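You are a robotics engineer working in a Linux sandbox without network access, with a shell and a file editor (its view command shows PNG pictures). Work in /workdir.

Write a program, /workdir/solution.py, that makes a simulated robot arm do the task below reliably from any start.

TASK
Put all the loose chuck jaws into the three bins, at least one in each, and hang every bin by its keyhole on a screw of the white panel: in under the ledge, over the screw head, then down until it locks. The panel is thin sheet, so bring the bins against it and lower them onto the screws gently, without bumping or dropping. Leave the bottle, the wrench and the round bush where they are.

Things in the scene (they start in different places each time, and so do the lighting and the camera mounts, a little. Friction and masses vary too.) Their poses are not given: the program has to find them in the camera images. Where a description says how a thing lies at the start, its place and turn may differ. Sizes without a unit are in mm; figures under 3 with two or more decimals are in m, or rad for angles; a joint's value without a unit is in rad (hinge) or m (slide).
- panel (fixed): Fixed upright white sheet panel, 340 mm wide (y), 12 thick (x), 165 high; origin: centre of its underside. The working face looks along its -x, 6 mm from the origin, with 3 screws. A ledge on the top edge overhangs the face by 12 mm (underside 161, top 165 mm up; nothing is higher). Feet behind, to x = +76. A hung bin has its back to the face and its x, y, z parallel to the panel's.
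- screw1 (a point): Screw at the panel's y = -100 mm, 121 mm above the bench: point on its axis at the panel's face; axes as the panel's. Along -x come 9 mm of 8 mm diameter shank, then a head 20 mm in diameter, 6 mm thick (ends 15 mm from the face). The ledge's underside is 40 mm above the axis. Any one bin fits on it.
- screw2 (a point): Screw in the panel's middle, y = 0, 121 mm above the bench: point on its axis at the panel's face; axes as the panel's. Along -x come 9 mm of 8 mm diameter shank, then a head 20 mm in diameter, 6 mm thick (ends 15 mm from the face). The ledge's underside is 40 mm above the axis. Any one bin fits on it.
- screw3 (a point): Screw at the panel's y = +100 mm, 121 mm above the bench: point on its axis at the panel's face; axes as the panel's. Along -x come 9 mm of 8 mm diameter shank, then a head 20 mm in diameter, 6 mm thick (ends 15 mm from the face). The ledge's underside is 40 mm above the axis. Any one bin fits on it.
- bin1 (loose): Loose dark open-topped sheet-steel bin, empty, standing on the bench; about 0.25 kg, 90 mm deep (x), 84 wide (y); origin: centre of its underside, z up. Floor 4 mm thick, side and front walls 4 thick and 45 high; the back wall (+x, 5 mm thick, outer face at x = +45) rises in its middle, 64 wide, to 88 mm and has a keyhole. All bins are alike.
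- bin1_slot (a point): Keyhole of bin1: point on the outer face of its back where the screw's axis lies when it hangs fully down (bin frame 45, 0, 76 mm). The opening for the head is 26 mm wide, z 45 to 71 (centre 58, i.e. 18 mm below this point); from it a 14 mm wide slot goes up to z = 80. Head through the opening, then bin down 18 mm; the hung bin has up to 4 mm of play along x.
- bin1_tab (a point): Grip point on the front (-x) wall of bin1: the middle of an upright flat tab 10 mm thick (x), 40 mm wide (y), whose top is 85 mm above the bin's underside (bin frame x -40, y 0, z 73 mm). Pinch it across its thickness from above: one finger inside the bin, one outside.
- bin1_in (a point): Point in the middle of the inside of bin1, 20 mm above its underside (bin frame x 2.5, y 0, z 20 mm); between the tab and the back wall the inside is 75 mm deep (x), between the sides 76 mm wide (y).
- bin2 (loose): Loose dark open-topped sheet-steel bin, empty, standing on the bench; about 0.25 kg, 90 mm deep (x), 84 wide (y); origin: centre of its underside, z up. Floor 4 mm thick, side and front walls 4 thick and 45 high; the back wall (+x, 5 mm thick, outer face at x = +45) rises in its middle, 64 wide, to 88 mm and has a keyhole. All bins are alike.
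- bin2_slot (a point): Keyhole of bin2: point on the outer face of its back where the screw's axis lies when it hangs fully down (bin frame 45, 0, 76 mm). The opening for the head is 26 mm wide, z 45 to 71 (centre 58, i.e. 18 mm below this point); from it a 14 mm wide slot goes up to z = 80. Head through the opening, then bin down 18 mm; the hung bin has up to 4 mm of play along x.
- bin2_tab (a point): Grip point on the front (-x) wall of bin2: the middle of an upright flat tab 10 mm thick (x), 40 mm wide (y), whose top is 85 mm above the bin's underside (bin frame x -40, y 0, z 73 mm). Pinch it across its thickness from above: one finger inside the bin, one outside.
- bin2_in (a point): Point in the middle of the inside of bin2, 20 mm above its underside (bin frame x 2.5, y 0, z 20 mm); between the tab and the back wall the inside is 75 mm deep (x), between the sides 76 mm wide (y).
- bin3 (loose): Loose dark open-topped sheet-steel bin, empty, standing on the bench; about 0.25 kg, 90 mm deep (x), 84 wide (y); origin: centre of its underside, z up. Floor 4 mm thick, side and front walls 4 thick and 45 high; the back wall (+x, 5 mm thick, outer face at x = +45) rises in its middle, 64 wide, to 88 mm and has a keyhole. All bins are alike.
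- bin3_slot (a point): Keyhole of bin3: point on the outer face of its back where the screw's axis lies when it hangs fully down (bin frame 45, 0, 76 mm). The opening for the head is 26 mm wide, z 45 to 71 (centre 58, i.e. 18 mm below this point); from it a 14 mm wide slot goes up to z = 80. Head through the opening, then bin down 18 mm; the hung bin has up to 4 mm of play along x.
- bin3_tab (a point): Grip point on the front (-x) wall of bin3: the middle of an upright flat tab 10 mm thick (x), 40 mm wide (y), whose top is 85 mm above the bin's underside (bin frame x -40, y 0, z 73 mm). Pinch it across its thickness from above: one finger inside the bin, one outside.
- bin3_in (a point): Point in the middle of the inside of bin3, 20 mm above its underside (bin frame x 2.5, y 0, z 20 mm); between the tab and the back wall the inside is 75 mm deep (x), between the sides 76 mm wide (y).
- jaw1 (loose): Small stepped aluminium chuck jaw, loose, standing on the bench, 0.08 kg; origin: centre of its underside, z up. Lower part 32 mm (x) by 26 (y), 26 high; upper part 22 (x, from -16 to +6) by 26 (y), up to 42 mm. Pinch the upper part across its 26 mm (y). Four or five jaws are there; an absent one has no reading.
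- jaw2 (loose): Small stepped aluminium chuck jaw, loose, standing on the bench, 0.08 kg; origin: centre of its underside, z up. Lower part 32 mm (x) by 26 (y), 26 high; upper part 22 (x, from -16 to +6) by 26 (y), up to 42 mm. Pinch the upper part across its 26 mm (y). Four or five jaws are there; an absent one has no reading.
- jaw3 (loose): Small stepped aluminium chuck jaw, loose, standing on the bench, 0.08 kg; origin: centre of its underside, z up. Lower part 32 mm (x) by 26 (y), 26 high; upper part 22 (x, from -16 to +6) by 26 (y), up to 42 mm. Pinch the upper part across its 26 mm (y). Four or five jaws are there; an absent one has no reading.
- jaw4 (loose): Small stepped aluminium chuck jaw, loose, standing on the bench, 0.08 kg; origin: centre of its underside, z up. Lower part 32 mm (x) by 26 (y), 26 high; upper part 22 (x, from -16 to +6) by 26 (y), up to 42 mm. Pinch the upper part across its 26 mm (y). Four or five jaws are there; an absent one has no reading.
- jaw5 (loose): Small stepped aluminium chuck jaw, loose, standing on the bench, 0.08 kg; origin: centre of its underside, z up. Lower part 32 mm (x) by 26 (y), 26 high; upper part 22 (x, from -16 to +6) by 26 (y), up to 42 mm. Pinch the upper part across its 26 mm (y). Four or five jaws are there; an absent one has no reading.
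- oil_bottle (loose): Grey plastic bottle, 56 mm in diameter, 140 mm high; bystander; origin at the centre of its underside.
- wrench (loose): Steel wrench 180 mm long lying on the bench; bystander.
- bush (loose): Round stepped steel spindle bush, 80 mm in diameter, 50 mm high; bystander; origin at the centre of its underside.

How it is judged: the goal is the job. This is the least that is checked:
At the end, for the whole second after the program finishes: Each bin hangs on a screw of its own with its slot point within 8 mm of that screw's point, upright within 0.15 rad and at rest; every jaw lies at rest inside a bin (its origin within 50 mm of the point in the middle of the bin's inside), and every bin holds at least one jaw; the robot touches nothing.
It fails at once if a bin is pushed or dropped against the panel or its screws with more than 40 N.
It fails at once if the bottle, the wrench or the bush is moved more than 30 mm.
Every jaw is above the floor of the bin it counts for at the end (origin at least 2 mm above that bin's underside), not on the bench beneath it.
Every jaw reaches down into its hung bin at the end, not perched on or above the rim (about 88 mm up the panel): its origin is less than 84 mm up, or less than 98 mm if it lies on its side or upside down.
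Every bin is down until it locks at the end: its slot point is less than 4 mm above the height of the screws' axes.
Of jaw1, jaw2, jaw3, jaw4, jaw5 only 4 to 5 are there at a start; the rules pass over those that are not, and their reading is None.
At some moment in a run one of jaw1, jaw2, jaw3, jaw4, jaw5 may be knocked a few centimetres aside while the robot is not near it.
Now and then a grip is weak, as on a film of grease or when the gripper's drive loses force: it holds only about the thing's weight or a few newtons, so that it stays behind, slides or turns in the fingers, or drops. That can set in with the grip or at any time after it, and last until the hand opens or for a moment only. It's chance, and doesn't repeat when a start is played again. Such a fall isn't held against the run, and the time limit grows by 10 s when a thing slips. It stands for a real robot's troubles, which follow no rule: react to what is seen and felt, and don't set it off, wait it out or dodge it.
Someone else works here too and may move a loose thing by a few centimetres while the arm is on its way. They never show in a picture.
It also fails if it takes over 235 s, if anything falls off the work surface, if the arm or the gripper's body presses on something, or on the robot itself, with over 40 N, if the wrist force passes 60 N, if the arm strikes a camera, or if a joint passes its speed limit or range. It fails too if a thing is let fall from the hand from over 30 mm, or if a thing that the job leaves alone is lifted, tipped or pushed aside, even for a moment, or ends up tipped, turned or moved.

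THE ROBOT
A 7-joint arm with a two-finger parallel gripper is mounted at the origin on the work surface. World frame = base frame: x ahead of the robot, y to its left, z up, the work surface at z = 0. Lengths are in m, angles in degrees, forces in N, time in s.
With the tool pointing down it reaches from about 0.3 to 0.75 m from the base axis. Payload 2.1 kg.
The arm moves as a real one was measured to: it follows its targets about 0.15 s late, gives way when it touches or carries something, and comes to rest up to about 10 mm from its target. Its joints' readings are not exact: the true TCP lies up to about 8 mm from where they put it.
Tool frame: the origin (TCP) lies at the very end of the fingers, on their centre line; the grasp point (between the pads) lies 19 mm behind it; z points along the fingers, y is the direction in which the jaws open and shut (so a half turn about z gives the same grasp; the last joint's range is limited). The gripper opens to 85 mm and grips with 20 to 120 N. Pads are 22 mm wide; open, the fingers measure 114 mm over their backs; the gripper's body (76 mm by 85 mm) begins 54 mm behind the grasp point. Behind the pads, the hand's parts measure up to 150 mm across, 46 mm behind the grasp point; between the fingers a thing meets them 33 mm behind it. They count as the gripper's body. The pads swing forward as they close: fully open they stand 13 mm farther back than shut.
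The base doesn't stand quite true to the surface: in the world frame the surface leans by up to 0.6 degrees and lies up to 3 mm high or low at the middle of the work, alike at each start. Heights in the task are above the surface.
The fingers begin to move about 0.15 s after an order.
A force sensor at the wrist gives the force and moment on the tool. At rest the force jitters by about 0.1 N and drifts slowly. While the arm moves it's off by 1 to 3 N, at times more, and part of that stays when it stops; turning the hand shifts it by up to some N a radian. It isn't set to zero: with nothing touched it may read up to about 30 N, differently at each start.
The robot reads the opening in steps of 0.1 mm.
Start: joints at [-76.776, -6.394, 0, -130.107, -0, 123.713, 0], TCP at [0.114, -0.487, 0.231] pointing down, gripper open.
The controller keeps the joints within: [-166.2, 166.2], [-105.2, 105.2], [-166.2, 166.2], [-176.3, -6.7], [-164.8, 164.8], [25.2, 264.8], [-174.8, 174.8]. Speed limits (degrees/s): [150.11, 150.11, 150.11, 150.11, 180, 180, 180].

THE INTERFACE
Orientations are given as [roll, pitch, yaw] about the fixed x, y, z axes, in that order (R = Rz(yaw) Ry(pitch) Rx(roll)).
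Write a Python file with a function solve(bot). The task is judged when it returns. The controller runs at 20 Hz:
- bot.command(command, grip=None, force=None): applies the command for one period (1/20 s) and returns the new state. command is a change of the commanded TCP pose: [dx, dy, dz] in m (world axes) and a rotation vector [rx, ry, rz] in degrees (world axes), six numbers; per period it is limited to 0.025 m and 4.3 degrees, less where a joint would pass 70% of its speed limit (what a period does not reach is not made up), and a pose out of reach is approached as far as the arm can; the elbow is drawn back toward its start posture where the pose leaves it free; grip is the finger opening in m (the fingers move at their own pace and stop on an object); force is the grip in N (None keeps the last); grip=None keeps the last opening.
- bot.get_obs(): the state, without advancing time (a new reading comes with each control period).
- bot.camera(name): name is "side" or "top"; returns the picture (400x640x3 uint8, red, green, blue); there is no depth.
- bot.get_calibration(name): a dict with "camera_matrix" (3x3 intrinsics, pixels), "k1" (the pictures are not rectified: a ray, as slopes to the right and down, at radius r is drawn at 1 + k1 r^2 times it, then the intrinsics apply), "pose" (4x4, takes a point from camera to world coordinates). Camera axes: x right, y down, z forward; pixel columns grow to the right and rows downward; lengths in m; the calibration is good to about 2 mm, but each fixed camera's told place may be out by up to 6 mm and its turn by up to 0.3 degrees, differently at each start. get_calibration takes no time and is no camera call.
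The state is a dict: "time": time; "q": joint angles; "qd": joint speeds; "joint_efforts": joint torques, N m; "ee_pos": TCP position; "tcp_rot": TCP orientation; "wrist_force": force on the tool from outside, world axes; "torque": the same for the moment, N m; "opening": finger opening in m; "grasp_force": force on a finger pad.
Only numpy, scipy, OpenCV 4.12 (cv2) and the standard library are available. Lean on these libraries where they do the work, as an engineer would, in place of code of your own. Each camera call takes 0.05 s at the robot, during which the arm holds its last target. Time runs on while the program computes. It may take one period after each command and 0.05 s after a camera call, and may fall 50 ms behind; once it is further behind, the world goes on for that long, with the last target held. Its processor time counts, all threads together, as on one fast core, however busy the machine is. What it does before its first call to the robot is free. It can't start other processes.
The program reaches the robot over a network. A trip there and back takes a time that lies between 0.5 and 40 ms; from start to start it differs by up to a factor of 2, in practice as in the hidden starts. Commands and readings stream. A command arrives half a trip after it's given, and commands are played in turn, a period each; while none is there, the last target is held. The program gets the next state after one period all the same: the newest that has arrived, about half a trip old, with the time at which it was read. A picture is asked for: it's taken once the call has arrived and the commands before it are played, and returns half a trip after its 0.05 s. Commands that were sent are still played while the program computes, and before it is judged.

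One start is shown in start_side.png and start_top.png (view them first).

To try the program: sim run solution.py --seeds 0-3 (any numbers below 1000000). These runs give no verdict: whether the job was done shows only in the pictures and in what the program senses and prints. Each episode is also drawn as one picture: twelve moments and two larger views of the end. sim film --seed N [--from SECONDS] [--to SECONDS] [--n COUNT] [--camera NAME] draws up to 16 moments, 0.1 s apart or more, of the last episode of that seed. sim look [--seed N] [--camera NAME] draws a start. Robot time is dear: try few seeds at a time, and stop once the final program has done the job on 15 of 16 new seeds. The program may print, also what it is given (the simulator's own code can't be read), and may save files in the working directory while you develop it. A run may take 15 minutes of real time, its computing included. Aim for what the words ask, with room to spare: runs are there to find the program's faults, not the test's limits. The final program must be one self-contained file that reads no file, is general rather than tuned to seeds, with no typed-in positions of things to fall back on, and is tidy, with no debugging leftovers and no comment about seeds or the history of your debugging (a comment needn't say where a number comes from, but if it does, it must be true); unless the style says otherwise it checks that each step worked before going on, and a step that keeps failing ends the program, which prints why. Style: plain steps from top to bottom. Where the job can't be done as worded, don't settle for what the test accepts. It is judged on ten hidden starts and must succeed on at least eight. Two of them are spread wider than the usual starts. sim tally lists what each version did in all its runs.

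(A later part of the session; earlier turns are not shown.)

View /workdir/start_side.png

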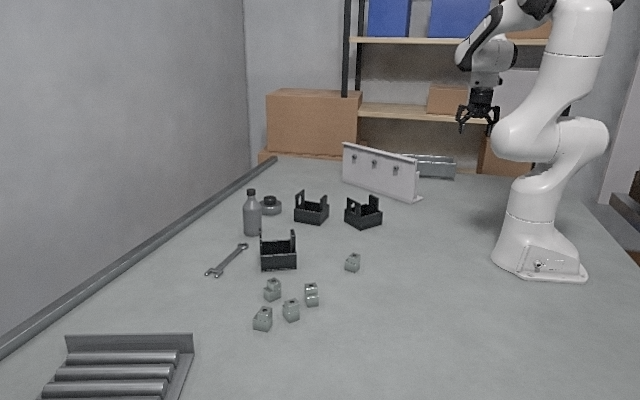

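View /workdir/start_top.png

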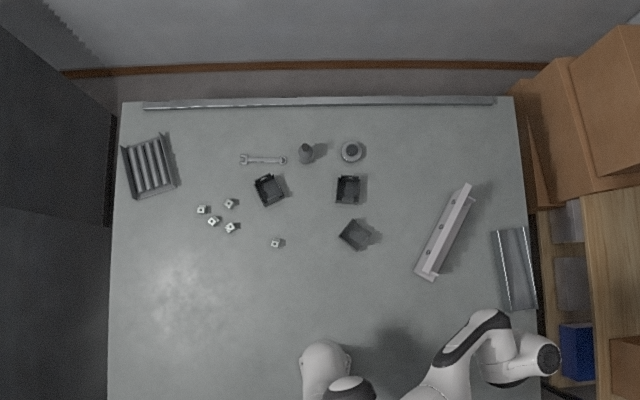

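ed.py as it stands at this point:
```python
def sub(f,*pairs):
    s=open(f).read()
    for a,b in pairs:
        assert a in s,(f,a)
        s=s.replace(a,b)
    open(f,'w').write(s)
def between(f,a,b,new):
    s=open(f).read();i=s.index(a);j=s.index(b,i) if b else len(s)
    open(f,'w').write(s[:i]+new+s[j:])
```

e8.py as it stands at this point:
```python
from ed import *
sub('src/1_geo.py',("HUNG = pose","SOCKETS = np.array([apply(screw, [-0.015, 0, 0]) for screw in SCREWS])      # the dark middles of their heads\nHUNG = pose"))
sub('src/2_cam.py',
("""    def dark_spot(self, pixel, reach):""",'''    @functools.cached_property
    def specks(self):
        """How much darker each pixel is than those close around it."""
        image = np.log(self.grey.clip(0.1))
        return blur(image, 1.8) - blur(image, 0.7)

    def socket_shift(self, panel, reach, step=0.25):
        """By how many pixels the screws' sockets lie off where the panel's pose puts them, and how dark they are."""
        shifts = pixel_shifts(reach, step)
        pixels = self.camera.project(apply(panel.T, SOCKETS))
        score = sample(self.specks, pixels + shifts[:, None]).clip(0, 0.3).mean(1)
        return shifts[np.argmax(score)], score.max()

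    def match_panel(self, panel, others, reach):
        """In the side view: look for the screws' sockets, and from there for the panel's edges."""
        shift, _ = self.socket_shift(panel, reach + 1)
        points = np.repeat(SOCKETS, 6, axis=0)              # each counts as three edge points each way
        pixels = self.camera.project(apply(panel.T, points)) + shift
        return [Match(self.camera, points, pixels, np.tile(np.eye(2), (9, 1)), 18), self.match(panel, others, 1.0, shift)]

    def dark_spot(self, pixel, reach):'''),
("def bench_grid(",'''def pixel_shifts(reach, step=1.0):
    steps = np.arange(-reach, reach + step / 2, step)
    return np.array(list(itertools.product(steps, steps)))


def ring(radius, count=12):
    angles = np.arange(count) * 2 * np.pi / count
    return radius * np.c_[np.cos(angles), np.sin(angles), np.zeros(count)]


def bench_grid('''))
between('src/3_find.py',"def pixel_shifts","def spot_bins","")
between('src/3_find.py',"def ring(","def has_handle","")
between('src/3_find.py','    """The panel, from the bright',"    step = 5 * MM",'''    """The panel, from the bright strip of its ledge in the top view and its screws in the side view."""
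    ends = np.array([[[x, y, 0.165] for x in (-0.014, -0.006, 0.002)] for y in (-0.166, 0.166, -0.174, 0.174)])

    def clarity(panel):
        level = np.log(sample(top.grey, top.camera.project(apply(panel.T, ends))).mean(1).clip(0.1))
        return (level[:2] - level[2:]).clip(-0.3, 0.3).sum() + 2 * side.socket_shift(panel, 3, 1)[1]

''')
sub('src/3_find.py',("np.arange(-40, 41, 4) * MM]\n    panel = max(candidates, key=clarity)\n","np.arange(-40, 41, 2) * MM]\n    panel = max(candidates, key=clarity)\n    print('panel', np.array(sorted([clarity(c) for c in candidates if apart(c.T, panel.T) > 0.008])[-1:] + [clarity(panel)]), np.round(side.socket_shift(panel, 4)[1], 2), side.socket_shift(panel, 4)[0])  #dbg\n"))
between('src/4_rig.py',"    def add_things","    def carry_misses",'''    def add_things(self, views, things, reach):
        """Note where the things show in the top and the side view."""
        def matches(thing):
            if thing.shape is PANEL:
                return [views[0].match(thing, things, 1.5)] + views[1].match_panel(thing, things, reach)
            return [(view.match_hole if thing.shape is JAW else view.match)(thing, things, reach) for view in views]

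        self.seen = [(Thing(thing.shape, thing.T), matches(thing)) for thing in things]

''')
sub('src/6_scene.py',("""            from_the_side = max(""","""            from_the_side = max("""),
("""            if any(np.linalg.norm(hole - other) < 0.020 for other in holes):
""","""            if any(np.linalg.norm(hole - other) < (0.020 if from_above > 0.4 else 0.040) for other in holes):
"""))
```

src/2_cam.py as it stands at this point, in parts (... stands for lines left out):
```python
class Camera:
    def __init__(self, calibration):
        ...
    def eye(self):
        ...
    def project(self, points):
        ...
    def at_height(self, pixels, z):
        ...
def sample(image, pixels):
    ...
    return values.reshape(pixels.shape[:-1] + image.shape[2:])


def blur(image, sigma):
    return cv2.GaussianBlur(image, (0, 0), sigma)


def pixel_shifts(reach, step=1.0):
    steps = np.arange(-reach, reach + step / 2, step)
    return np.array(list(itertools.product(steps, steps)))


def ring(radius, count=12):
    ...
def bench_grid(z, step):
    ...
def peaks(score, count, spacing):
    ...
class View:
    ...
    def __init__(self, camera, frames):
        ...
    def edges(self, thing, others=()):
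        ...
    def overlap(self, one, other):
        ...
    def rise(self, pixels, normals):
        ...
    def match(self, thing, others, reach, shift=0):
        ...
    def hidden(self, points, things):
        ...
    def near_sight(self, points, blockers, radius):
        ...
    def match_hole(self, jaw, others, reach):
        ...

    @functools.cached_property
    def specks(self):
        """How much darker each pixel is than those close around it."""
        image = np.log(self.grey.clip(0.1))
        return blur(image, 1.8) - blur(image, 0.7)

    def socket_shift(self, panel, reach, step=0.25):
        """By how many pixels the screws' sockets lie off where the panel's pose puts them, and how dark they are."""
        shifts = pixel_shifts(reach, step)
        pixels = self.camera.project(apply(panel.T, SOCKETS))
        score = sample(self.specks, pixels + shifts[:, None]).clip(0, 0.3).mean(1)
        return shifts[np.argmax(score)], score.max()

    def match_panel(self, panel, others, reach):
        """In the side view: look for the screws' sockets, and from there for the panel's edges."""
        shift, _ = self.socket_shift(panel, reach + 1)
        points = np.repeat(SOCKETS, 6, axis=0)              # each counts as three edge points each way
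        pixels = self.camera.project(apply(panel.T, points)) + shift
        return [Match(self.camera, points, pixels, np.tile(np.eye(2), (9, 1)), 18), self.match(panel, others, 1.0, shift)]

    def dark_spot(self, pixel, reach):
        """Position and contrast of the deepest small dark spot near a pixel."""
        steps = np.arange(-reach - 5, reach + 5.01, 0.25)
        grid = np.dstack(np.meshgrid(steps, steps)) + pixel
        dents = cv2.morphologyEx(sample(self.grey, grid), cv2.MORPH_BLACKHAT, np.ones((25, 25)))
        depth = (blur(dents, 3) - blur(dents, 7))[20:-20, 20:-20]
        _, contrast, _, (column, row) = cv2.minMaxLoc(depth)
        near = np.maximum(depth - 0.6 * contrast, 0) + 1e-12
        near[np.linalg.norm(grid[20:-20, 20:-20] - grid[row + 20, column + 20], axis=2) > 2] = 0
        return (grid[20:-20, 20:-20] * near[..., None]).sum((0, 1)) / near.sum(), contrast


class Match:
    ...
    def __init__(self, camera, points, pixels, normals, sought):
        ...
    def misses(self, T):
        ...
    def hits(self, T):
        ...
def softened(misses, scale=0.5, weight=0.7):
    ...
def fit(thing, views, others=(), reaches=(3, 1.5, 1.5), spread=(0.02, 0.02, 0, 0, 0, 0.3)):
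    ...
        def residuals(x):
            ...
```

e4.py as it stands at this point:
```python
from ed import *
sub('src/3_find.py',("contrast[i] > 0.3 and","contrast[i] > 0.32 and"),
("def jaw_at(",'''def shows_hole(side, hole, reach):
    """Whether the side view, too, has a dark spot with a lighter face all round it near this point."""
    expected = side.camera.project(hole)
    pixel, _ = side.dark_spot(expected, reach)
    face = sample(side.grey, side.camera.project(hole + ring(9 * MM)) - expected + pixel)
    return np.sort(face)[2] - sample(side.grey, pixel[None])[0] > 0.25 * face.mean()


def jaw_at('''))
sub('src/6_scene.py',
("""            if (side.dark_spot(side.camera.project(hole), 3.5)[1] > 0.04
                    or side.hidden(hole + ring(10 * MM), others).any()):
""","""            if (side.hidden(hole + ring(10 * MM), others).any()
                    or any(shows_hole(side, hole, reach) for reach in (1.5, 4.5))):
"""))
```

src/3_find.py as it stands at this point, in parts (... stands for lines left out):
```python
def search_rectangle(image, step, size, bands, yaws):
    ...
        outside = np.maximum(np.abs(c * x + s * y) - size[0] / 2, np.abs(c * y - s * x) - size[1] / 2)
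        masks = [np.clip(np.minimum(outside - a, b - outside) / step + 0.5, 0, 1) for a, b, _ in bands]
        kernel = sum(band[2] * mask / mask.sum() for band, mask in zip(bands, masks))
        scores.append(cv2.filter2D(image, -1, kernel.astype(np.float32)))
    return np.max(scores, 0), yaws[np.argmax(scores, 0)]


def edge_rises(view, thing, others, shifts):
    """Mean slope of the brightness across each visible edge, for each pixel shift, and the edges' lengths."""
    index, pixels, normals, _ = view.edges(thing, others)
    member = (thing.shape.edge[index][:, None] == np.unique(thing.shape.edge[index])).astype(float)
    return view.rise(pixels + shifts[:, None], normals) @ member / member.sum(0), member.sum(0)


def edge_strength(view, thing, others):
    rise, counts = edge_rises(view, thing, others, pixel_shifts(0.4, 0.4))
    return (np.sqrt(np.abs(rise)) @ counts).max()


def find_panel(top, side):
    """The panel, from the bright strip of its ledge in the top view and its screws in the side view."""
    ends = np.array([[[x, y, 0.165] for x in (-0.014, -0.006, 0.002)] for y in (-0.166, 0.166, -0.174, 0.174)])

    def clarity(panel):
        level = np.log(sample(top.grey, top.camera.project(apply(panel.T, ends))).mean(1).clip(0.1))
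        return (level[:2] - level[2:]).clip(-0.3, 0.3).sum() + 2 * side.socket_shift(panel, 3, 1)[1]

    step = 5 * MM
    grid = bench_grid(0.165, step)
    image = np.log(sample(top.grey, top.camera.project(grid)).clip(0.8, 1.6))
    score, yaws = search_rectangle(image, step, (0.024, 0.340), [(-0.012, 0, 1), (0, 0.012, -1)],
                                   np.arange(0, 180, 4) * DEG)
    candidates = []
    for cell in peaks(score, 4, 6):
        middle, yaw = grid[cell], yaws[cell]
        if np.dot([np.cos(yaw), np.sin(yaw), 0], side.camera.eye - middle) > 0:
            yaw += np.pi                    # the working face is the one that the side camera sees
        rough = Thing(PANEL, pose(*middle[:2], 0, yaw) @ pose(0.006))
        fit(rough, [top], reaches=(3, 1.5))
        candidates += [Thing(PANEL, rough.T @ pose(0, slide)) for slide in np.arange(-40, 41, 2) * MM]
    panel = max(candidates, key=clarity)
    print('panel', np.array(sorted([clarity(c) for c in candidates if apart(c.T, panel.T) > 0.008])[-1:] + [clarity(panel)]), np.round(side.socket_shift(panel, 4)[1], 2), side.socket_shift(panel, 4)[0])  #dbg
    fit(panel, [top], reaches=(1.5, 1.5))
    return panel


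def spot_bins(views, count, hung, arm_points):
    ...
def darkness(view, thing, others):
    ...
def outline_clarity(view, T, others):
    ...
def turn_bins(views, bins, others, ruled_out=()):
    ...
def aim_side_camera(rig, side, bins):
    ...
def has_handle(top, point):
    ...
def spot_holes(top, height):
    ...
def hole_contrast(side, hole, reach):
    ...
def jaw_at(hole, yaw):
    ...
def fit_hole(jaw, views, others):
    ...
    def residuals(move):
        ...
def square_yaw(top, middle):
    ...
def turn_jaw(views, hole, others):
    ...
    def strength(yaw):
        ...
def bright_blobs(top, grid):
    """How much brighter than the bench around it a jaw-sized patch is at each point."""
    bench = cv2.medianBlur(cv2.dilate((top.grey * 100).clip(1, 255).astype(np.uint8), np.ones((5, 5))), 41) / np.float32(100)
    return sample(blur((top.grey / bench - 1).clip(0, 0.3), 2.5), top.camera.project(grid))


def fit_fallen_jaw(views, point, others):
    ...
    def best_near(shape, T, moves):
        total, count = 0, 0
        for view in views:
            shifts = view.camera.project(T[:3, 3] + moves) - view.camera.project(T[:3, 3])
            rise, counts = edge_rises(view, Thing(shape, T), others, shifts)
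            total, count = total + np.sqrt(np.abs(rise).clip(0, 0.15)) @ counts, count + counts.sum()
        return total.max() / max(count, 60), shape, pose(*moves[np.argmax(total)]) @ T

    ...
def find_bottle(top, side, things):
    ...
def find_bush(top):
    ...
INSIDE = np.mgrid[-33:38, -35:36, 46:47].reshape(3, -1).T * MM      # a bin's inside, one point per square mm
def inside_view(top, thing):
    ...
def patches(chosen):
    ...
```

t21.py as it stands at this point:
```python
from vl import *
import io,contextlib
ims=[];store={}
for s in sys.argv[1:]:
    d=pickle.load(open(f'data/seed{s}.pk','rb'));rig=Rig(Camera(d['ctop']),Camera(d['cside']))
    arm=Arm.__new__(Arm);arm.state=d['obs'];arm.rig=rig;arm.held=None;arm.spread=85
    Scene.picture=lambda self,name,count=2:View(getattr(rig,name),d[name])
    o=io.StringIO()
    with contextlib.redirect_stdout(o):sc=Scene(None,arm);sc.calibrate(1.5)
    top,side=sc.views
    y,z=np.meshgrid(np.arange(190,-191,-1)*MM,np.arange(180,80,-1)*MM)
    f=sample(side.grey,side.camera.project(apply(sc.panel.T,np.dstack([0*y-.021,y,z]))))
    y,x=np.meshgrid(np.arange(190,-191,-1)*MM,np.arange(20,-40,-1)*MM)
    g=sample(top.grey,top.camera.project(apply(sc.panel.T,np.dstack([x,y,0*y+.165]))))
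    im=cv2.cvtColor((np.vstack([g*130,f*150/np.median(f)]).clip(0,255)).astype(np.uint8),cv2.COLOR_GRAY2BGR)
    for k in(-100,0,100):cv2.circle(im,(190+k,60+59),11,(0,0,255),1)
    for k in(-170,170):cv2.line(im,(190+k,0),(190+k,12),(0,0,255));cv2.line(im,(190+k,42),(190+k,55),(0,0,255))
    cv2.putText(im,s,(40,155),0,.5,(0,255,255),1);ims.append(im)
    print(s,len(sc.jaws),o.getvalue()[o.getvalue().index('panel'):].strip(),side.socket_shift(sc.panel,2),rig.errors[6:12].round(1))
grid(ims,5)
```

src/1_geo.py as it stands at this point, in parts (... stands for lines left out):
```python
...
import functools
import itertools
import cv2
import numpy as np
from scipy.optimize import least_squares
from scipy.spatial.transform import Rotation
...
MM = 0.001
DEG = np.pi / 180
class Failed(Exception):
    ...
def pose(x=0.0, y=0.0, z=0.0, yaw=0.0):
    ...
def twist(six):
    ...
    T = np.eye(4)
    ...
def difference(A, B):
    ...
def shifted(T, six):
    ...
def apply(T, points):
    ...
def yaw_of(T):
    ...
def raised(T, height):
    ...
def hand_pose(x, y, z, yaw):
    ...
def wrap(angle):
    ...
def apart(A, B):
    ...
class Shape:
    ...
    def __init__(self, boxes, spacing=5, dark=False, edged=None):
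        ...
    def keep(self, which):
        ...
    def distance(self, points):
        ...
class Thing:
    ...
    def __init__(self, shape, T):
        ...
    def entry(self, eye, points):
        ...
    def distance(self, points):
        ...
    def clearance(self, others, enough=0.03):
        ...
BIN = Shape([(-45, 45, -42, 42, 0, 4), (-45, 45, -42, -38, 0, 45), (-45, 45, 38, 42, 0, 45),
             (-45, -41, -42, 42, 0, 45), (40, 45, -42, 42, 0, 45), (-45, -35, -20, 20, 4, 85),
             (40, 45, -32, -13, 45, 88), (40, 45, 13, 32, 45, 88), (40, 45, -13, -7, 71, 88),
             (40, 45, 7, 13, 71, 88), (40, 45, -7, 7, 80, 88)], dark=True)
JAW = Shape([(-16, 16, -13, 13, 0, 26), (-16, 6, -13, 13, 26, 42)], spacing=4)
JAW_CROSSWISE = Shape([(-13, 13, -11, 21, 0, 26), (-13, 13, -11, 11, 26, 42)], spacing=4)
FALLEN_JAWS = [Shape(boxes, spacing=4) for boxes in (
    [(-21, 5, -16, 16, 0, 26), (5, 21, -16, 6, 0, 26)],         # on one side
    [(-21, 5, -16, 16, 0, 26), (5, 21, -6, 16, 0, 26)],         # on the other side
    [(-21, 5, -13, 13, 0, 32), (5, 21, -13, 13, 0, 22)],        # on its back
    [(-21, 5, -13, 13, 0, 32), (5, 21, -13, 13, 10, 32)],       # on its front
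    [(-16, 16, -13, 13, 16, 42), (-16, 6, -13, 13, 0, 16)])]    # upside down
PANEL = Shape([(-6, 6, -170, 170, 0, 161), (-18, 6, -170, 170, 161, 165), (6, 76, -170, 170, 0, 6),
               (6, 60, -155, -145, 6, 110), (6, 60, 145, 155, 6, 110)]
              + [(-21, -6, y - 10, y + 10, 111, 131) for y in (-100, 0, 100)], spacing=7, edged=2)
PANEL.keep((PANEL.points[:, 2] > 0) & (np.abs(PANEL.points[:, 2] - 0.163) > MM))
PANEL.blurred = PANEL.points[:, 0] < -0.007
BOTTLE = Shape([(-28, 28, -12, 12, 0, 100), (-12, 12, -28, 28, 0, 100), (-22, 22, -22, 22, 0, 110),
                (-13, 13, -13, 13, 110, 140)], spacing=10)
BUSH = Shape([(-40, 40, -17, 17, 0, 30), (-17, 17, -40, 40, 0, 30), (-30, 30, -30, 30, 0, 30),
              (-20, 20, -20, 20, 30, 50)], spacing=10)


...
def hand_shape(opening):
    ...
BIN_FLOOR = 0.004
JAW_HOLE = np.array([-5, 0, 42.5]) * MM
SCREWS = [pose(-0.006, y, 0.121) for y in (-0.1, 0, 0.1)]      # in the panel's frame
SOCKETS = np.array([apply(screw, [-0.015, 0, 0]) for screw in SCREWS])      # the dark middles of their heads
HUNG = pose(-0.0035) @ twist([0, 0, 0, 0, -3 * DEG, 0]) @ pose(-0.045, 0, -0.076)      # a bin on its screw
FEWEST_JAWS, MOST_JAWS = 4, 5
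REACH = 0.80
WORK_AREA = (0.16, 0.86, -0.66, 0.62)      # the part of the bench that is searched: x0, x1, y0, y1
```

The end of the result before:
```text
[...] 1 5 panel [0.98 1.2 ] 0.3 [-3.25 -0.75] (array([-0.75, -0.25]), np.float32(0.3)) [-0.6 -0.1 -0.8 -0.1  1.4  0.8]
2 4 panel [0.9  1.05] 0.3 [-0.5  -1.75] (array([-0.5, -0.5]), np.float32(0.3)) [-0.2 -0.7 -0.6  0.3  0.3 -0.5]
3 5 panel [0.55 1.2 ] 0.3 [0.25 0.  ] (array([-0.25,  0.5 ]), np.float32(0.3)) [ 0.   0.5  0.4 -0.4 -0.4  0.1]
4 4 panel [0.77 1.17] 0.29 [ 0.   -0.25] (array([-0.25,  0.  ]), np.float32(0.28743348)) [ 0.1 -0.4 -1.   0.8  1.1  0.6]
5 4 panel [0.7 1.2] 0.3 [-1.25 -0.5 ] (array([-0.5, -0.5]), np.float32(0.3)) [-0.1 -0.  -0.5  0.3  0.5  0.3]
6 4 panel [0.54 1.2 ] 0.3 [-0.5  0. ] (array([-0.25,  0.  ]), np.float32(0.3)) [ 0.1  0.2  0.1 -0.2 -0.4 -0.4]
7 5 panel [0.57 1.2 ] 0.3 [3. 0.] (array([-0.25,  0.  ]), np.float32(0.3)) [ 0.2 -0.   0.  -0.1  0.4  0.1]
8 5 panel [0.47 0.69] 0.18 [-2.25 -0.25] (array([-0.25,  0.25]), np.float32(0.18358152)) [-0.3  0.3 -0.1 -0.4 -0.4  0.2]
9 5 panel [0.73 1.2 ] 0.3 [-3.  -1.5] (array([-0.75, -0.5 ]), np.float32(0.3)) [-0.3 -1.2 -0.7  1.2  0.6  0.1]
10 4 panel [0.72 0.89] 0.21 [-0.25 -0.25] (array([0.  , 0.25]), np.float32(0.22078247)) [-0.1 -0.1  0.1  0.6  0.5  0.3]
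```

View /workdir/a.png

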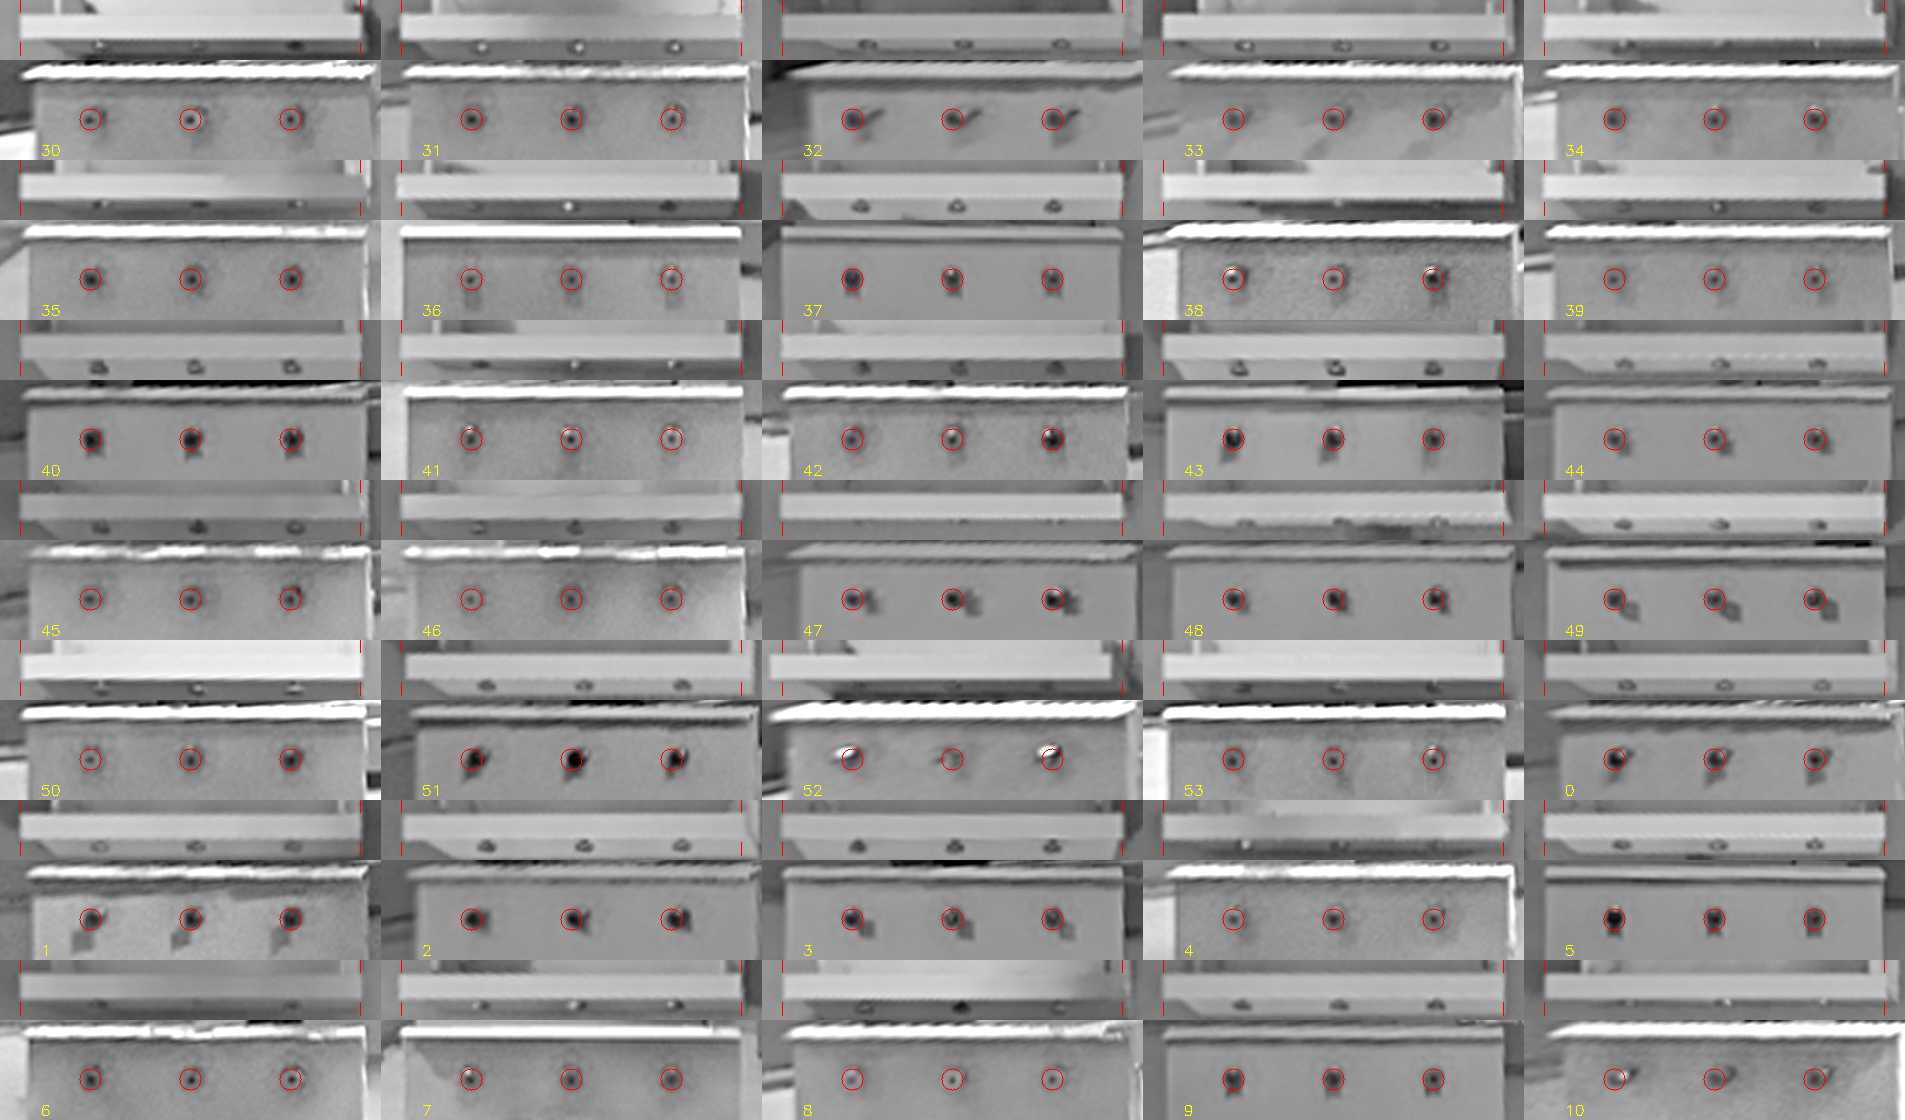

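```bash
cd /workdir; export OMP_NUM_THREADS=1; cat > e9.py <<'E'
from ed import *
between('src/2_cam.py',"    def socket_shift","    def dark_spot",'''    def edge_rises(self, thing, others, shifts):
        """Mean slope of the brightness across each visible edge, for each pixel shift, and the edges' lengths."""
        index, pixels, normals, _ = self.edges(thing, others)
        member = (thing.shape.edge[index][:, None] == np.unique(thing.shape.edge[index])).astype(float)
        return self.rise(pixels + shifts[:, None], normals) @ member / member.sum(0), member.sum(0)

    def panel_shift(self, panel, others, shifts):
        """The pixel shift at which the panel's sockets and edges show best in the side view, and how well (0 to 2)."""
        pixels = self.camera.project(apply(panel.T, SOCKETS)) + shifts[:, None]
        rise, counts = self.edge_rises(panel, others, shifts)
        score = (np.tanh(sample(self.specks, pixels).clip(0) / 0.3).mean(1)
                 + np.average(np.tanh(np.abs(rise) / 0.08), 1, np.sqrt(counts)))
        return shifts[np.argmax(score)], score.max()

    def match_panel(self, panel, others, reach):
        """Look for the panel's edges and the screws' sockets in the side view."""
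        shift, _ = self.panel_shift(panel, others, pixel_shifts(reach + 1, 0.5))
        near = self.camera.project(apply(panel.T, SOCKETS))[:, None] + shift + pixel_shifts(0.75, 0.125)
        depth = sample(self.specks, near)
        index = np.repeat(np.flatnonzero(depth.max(1) > 0.15), 4)           # each counts as two edge points each way
        sockets = Match(self.camera, SOCKETS[index], near[index, depth.argmax(1)[index]],
                        np.tile(np.eye(2), (len(index) // 2, 1)), len(index))
        return [sockets, self.match(panel, others, 1.0, shift)]

''')
between('src/3_find.py',"def edge_rises","def edge_strength","")
sub('src/3_find.py',("edge_rises(view, thing, others, pixel","view.edge_rises(thing, others, pixel"),("edge_rises(view, Thing(shape, T)","view.edge_rises(Thing(shape, T)"),
("        return (level[:2] - level[2:]).clip(-0.3, 0.3).sum() + 2 * side.socket_shift(panel, 3, 1)[1]","        return np.tanh((level[:2] - level[2:]) / 0.4).sum() + side.panel_shift(panel, (), pixel_shifts(3))[1]"),
("np.round(side.socket_shift(panel, 4)[1], 2), side.socket_shift(panel, 4)[0])","side.panel_shift(panel, (), pixel_shifts(4, .5))[0])"))
E
python e9.py; sed -i 's/side.socket_shift(sc.panel,2)/side.panel_shift(sc.panel,(),pixel_shifts(2,.25))[0],side.match_panel(sc.panel,(),1)[0].misses(sc.panel.T)[::4]/' t21.py;  python t21.py $(seq 30 53) $(seq 0 10)
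```

View /workdir/a.png

```text
30 4 panel [1.43 3.11] [ 1.  -0.5] [-0.25  0.25] [0.12 0.12 0.38] [ 0.6  0.4 -0.4 -0.7  0.2  0.3]
31 5 panel [1.58 3.33] [-2.  -0.5] [0.   0.25] [-0.38  0.    0.  ] [-0.9 -0.1 -0.5 -0.4 -0.2  0.4]
32 5 panel [2.34 2.75] [-0.5  0. ] [0.   0.25] [-0.12  0.12  0.  ] [-0.   0.1 -1.   0.  -0.1  0. ]
33 5 panel [2.41 3.1 ] [0. 0.] [-0.25  0.  ] [0.   0.12 0.12] [-0.2 -0.5 -0.7  0.7 -0.1  0.4]
34 4 panel [1.95 3.11] [-1.5 -1. ] [-0.25  0.25] [0.   0.   0.38] [-0.1  0.2 -0.2 -0.  -1.  -0.4]
35 4 panel [2.57 2.62] [-1.  -0.5] [0.   0.25] [-0.25 -0.25  0.  ] [-0.1 -0.5 -0.6  0.5 -0.2  0.3]
36 4 panel [1.43 3.2 ] [ 2.5 -0.5] [0.   0.25] [-0.25  0.    0.38] [ 0.1  0.2 -0.4 -0.2  0.2  0.3]
37 5 panel [1.68 3.62] [0.5 0. ] [0.   0.25] [-0.25 -0.12  0.25] [-0.1  0.3 -0.1 -0.2  0.2  0.4]
38 5 panel [2.41 3.36] [ 1.  -0.5] [0. 0.] [0.25 0.25 0.38] [-0.7  0.1 -0.3  0.3 -0.5 -0.6]
39 5 panel [2.04 3.15] [ 1.  -0.5] [-0.25  0.25] [-0.12  0.    0.38] [ 0.2 -0.  -0.3 -0.4 -0.3  0.3]
40 5 panel [1.95 3.49] [ 2.  -0.5] [0.   0.25] [-0.12  0.25  0.25] [ 0.4  0.3  0.2 -0.6 -0.2 -0.8]
41 4 panel [1.44 3.26] [1. 1.] [-0.25  0.  ] [-0.12  0.25  0.25] [ 0.   0.6 -0.6 -1.1 -0.1  0.2]
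42 5 panel [1.5  3.14] [ 1.5 -0.5] [-0.25  0.25] [0.   0.25 0.38] [ 0.1 -0.  -0.1 -0.1 -0.3  0.1]
43 5 panel [1.82 3.78] [0. 0.] [-0.25  0.25] [-0.12  0.25  0.5 ] [ 0.3 -0.  -0.7 -0.1 -1.1  0.1]
44 5 panel [1.77 3.48] [-2.  -0.5] [0. 0.] [-0.12  0.12  0.12] [-0.2 -0.1 -0.4 -0.5 -0.3 -0.1]
45 4 panel [2.03 2.89] [ 0.  -1.5] [-0.25  0.25] [0.25 0.12 0.38] [-0.  -0.1  0.5  0.3 -0.1  0.5]
46 4 panel [1.31 3.22] [ 1. -1.] [-0.25  0.  ] [0.38 0.38 0.38] [ 0.2  0.   0.2 -0.1  0.2  0.4]
47 4 panel [1.75 3.49] [1.5 0. ] [0.   0.25] [0.25 0.   0.  ] [-0.9 -0.4 -0.9  0.7 -0.7 -0.2]
48 4 panel [1.77 3.62] [ 0.5 -1.5] [-0.25  0.  ] [0.   0.25 0.25] [-0.2  0.1  0.2  0.1  0.3  0.5]
49 4 panel [1.71 3.71] [2. 0.] [0.25 0.25] [-0.5  0.   0. ] [-0.3 -0.3 -0.5  0.5  0.1 -0.2]
50 4 panel [1.96 3.37] [-1. -1.] [-0.25  0.25] [0.   0.12 0.25] [ 0.7 -0.6 -0.3  0.5 -0.2  0.4]
51 5 panel [1.89 3.64] [-0.5  0. ] [0.   0.25] [0.75 0.75 0.38] [-0.4  0.4 -0.2  0.   0.1  0.6]
52 4 panel [1.69 2.88] [ 2.5 -0.5] [ 0.5  -0.75] [-1.   -0.88 -0.38] [-0.   0.2  0.5 -0.8 -0.8 -0.8]
53 4 panel [1.72 3.36] [ 0.5 -1.5] [0.   0.75] [0.   0.   0.38] [ 0.1  0.2 -0.1 -0.6 -0.8 -0.2]
0 4 panel [2.49 2.96] [-1.  -0.5] [0.  0.5] [0.   0.12 0.  ] [-0.3 -0.5 -0.9  0.8  0.   0.6]
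1 5 panel [1.65 3.72] [-1.  -0.5] [-0.25  0.  ] [0.5  0.62 0.25] [-0.6  0.1 -0.9 -0.2  0.7  0.2]
2 4 panel [2.85 3.18] [ 0.5 -1. ] [0. 0.] [0. 0. 0.] [-0.1 -0.6 -0.6  0.5  0.4 -0.4]
3 5 panel [1.83 3.58] [0.5 0. ] [0.25 0.5 ] [ 0.38 -0.75  0.25] [ 0.   0.5  0.4 -0.4 -0.4  0.1]
4 4 panel [1.86 3.41] [ 0.  -0.5] [0. 0.] [0.25 0.12 0.25] [ 0.1 -0.3 -0.9  0.8  1.1  0.6]
5 4 panel [1.87 3.68] [ 0.5 -0.5] [0.25 0.  ] [-0.5  -0.12  0.12] [-0.2 -0.  -0.5  0.3  0.5  0.2]
6 4 panel [1.67 3.41] [0. 0.] [0.   0.25] [-0.25 -0.12  0.12] [ 0.1  0.2  0.  -0.1 -0.4 -0.5]
7 5 panel [1.55 3.36] [3.  0.5] [0.   0.25] [0.   0.12 0.25] [ 0.2 -0.   0.  -0.1  0.4  0.1]
8 5 panel [1.6  2.15] [-2.  -0.5] [-0.25  0.25] [0.12 0.  ] [-0.3  0.3 -0.2 -0.4 -0.4  0.1]
9 5 panel [1.8  3.48] [-1.5 -1. ] [-0.25  0.  ] [0.   0.   0.62] [-0.3 -1.3 -0.7  1.2  0.6  0.1]
10 4 panel [2.2  2.78] [0. 0.] [-0.25  0.25] [ 0.   -0.12  0.25] [-0.1 -0.1  0.1  0.6  0.5  0.3]
```

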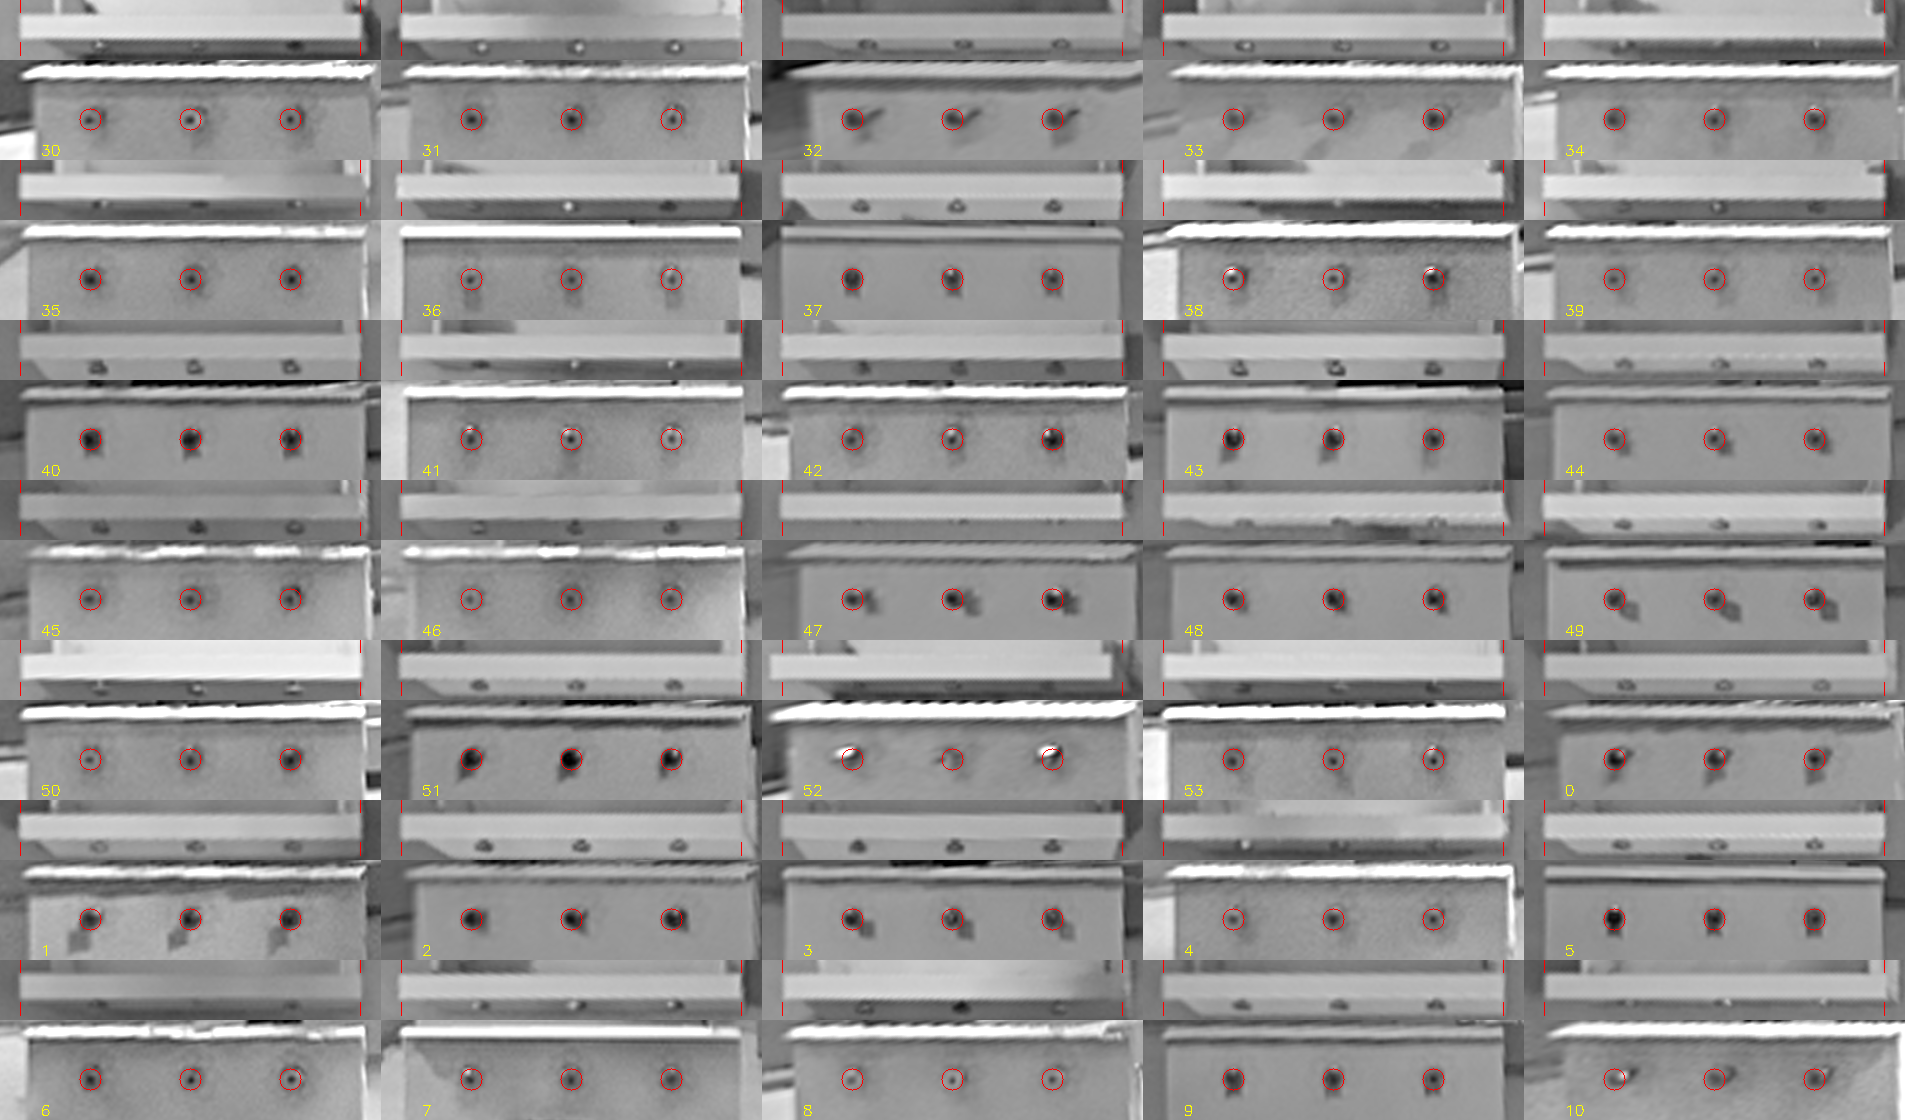

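```bash
cd /workdir; export OMP_NUM_THREADS=1; cat > e10.py <<'E'
from ed import *
sub('src/2_cam.py',
('''than those close around it."""
        image = np.log(self.grey.clip(0.1))
''','''than those close around it, glints aside."""
        image = np.log(np.minimum(self.grey, 1.1 * median_around(self.grey, 11)).clip(0.1))
'''),
("def pixel_shifts(",'''def median_around(image, size):
    return cv2.medianBlur((image * 100).clip(1, 255).astype(np.uint8), size) / np.float32(100)


def pixel_shifts('''))
sub('src/3_find.py',("cv2.medianBlur(cv2.dilate((top.grey * 100).clip(1, 255).astype(np.uint8), np.ones((5, 5))), 41) / np.float32(100)","median_around(cv2.dilate(top.grey, np.ones((5, 5))), 41)"))
sub('src/1_geo.py',("PANEL.blurred =","""PANEL.keep(np.repeat(np.arange(len(PANEL.points)), np.where(PANEL.tangents[:, 0], 4, 1)))     # short ends count more
PANEL.blurred ="""))
E
python e10.py; python t21.py $(seq 30 53) $(seq 0 10)
```

View /workdir/a.png

```text
30 4 panel [1.4  3.15] [ 1.  -0.5] [-0.25  0.25] [0.12 0.12 0.38] [ 0.6  0.3 -0.4 -0.7  0.3  0.2]
31 5 panel [1.59 3.31] [-2.5 -0.5] [0.   0.25] [-0.38  0.    0.  ] [-0.9 -0.1 -0.5 -0.3 -0.2  0.5]
32 5 panel [2.34 2.76] [0.  0.5] [0.  0.5] [-0.12  0.   -0.12] [ 0.   0.1 -1.   0.  -0.   0. ]
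33 5 panel [2.41 3.11] [0. 0.] [0.  0.5] [0.   0.12 0.  ] [-0.1 -0.6 -0.9  0.9 -0.   0.5]
34 4 panel [1.98 3.15] [-1. -1.] [-0.25  0.25] [0.   0.   0.38] [-0.2  0.1 -0.2 -0.  -0.9 -0.6]
35 4 panel [2.62 2.67] [-1.  -0.5] [0.   0.25] [-0.25 -0.38 -0.12] [ 0.1 -0.7 -0.8  0.7  0.1  0.5]
36 4 panel [1.42 3.19] [ 2.5 -0.5] [0.25 0.25] [-0.5  -0.25  0.12] [-0.   0.3 -0.4 -0.3 -0.2 -0.2]
37 5 panel [1.67 3.62] [0.5 0. ] [0.   0.25] [-0.25 -0.12  0.25] [-0.1  0.3 -0.  -0.3  0.1  0.4]
38 5 panel [2.45 3.36] [ 1.  -0.5] [0. 0.] [0.25 0.25 0.38] [-0.8  0.  -0.3  0.3 -0.5 -0.8]
39 5 panel [1.93 3.18] [ 1.  -0.5] [-0.25  0.25] [-0.12  0.    0.38] [ 0.2 -0.1 -0.2 -0.4 -0.3  0.1]
40 5 panel [1.96 3.49] [ 2.  -0.5] [0.   0.25] [-0.12  0.25  0.25] [ 0.5  0.3  0.2 -0.7 -0.2 -0.8]
41 4 panel [1.43 3.26] [1. 1.] [0. 0.] [-0.12  0.12  0.12] [-0.   0.6 -0.5 -1.1 -0.1  0.1]
42 5 panel [1.49 3.16] [ 1.5 -0.5] [-0.25  0.5 ] [-0.12  0.12  0.25] [ 0.1 -0.  -0.1 -0.  -0.3  0.1]
43 5 panel [1.82 3.78] [0. 0.] [-0.25  0.25] [-0.12  0.38  0.5 ] [ 0.3 -0.  -0.7 -0.1 -1.1  0.1]
44 5 panel [1.76 3.48] [-2.  -0.5] [-0.25  0.  ] [-0.12  0.12  0.12] [-0.3 -0.1 -0.4 -0.5 -0.2 -0.3]
45 4 panel [2.12 2.84] [ 0.  -1.5] [-0.25  0.  ] [0.25 0.12 0.25] [ 0.1 -0.2  0.2  0.6 -0.   0.7]
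46 4 panel [1.33 3.23] [ 1. -1.] [0. 0.] [0.25 0.38 0.38] [ 0.2  0.   0.2 -0.1  0.2  0.4]
47 4 panel [1.75 3.48] [2.  0.5] [0.  0.5] [0.12 0.   0.  ] [-1.  -0.4 -0.9  0.8 -0.8 -0.3]
48 4 panel [1.85 3.62] [ 0.5 -1.5] [-0.25  0.  ] [0.12 0.38 0.25] [-0.2 -0.   0.2  0.1  0.4  0.5]
49 4 panel [1.71 3.71] [2. 0.] [0.25 0.25] [-0.5  0.   0. ] [-0.2 -0.3 -0.5  0.6  0.1 -0.2]
50 4 panel [1.8  3.37] [-0.5 -1. ] [-0.25  0.25] [0.12 0.12 0.38] [ 0.7 -0.6 -0.2  0.4 -0.   0.4]
51 5 panel [2.24 3.64] [-1.  -0.5] [-0.25  0.25] [0.75 0.75 0.5 ] [-0.4  0.4 -0.3  0.3  0.3  0.8]
52 4 panel [1.68 2.87] [ 2.5 -0.5] [ 1.75 -0.25] [-2.25 -1.88 -1.38] [-0.1  0.5  0.6 -0.7 -1.4 -1.2]
53 4 panel [1.72 3.36] [ 0.5 -1.5] [0.   0.75] [0.   0.   0.38] [ 0.1  0.2 -0.1 -0.7 -0.8 -0.3]
0 4 panel [2.5  2.92] [-1.  -0.5] [-0.25  0.5 ] [0.   0.12 0.12] [-0.3 -0.6 -0.9  0.8  0.1  0.6]
1 5 panel [1.66 3.72] [-1.  -0.5] [-0.25  0.  ] [0.5  0.5  0.12] [-0.5  0.1 -0.9 -0.1  0.6  0.3]
2 4 panel [2.85 3.18] [ 0.5 -0.5] [-0.25  0.  ] [0.25 0.12 0.12] [-0.2 -0.6 -0.6  0.6  0.3 -0.5]
3 5 panel [1.72 3.57] [0.5 0. ] [0.25 0.5 ] [ 0.38 -0.75  0.25] [-0.   0.5  0.3 -0.3 -0.5  0.1]
4 4 panel [1.91 3.42] [0.5 0. ] [0. 0.] [0.25 0.25 0.25] [ 0.1 -0.4 -0.9  0.9  1.1  0.5]
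5 4 panel [1.87 3.68] [ 0.5 -0.5] [0.25 0.  ] [-0.5  -0.12  0.12] [-0.2 -0.  -0.5  0.3  0.5  0.2]
6 4 panel [1.77 3.41] [0. 0.] [0.   0.25] [-0.25 -0.25  0.12] [ 0.2  0.1  0.  -0.1 -0.4 -0.4]
7 5 panel [1.55 3.36] [3.  0.5] [0.   0.25] [0.   0.12 0.25] [ 0.2 -0.  -0.  -0.   0.2  0.1]
8 5 panel [1.59 2.14] [-2.  -0.5] [-0.25  0.25] [0.38 0.12] [-0.2  0.2 -0.3 -0.2 -0.2  0.3]
9 5 panel [1.8  3.48] [-1.5 -1. ] [-0.25  0.  ] [0.   0.   0.62] [-0.3 -1.3 -0.8  1.2  0.6  0.1]
10 4 panel [2.19 2.8 ] [0. 0.] [-0.25  0.25] [ 0.   -0.12  0.25] [-0.1 -0.3 -0.1  0.5  0.6  0.4]
```

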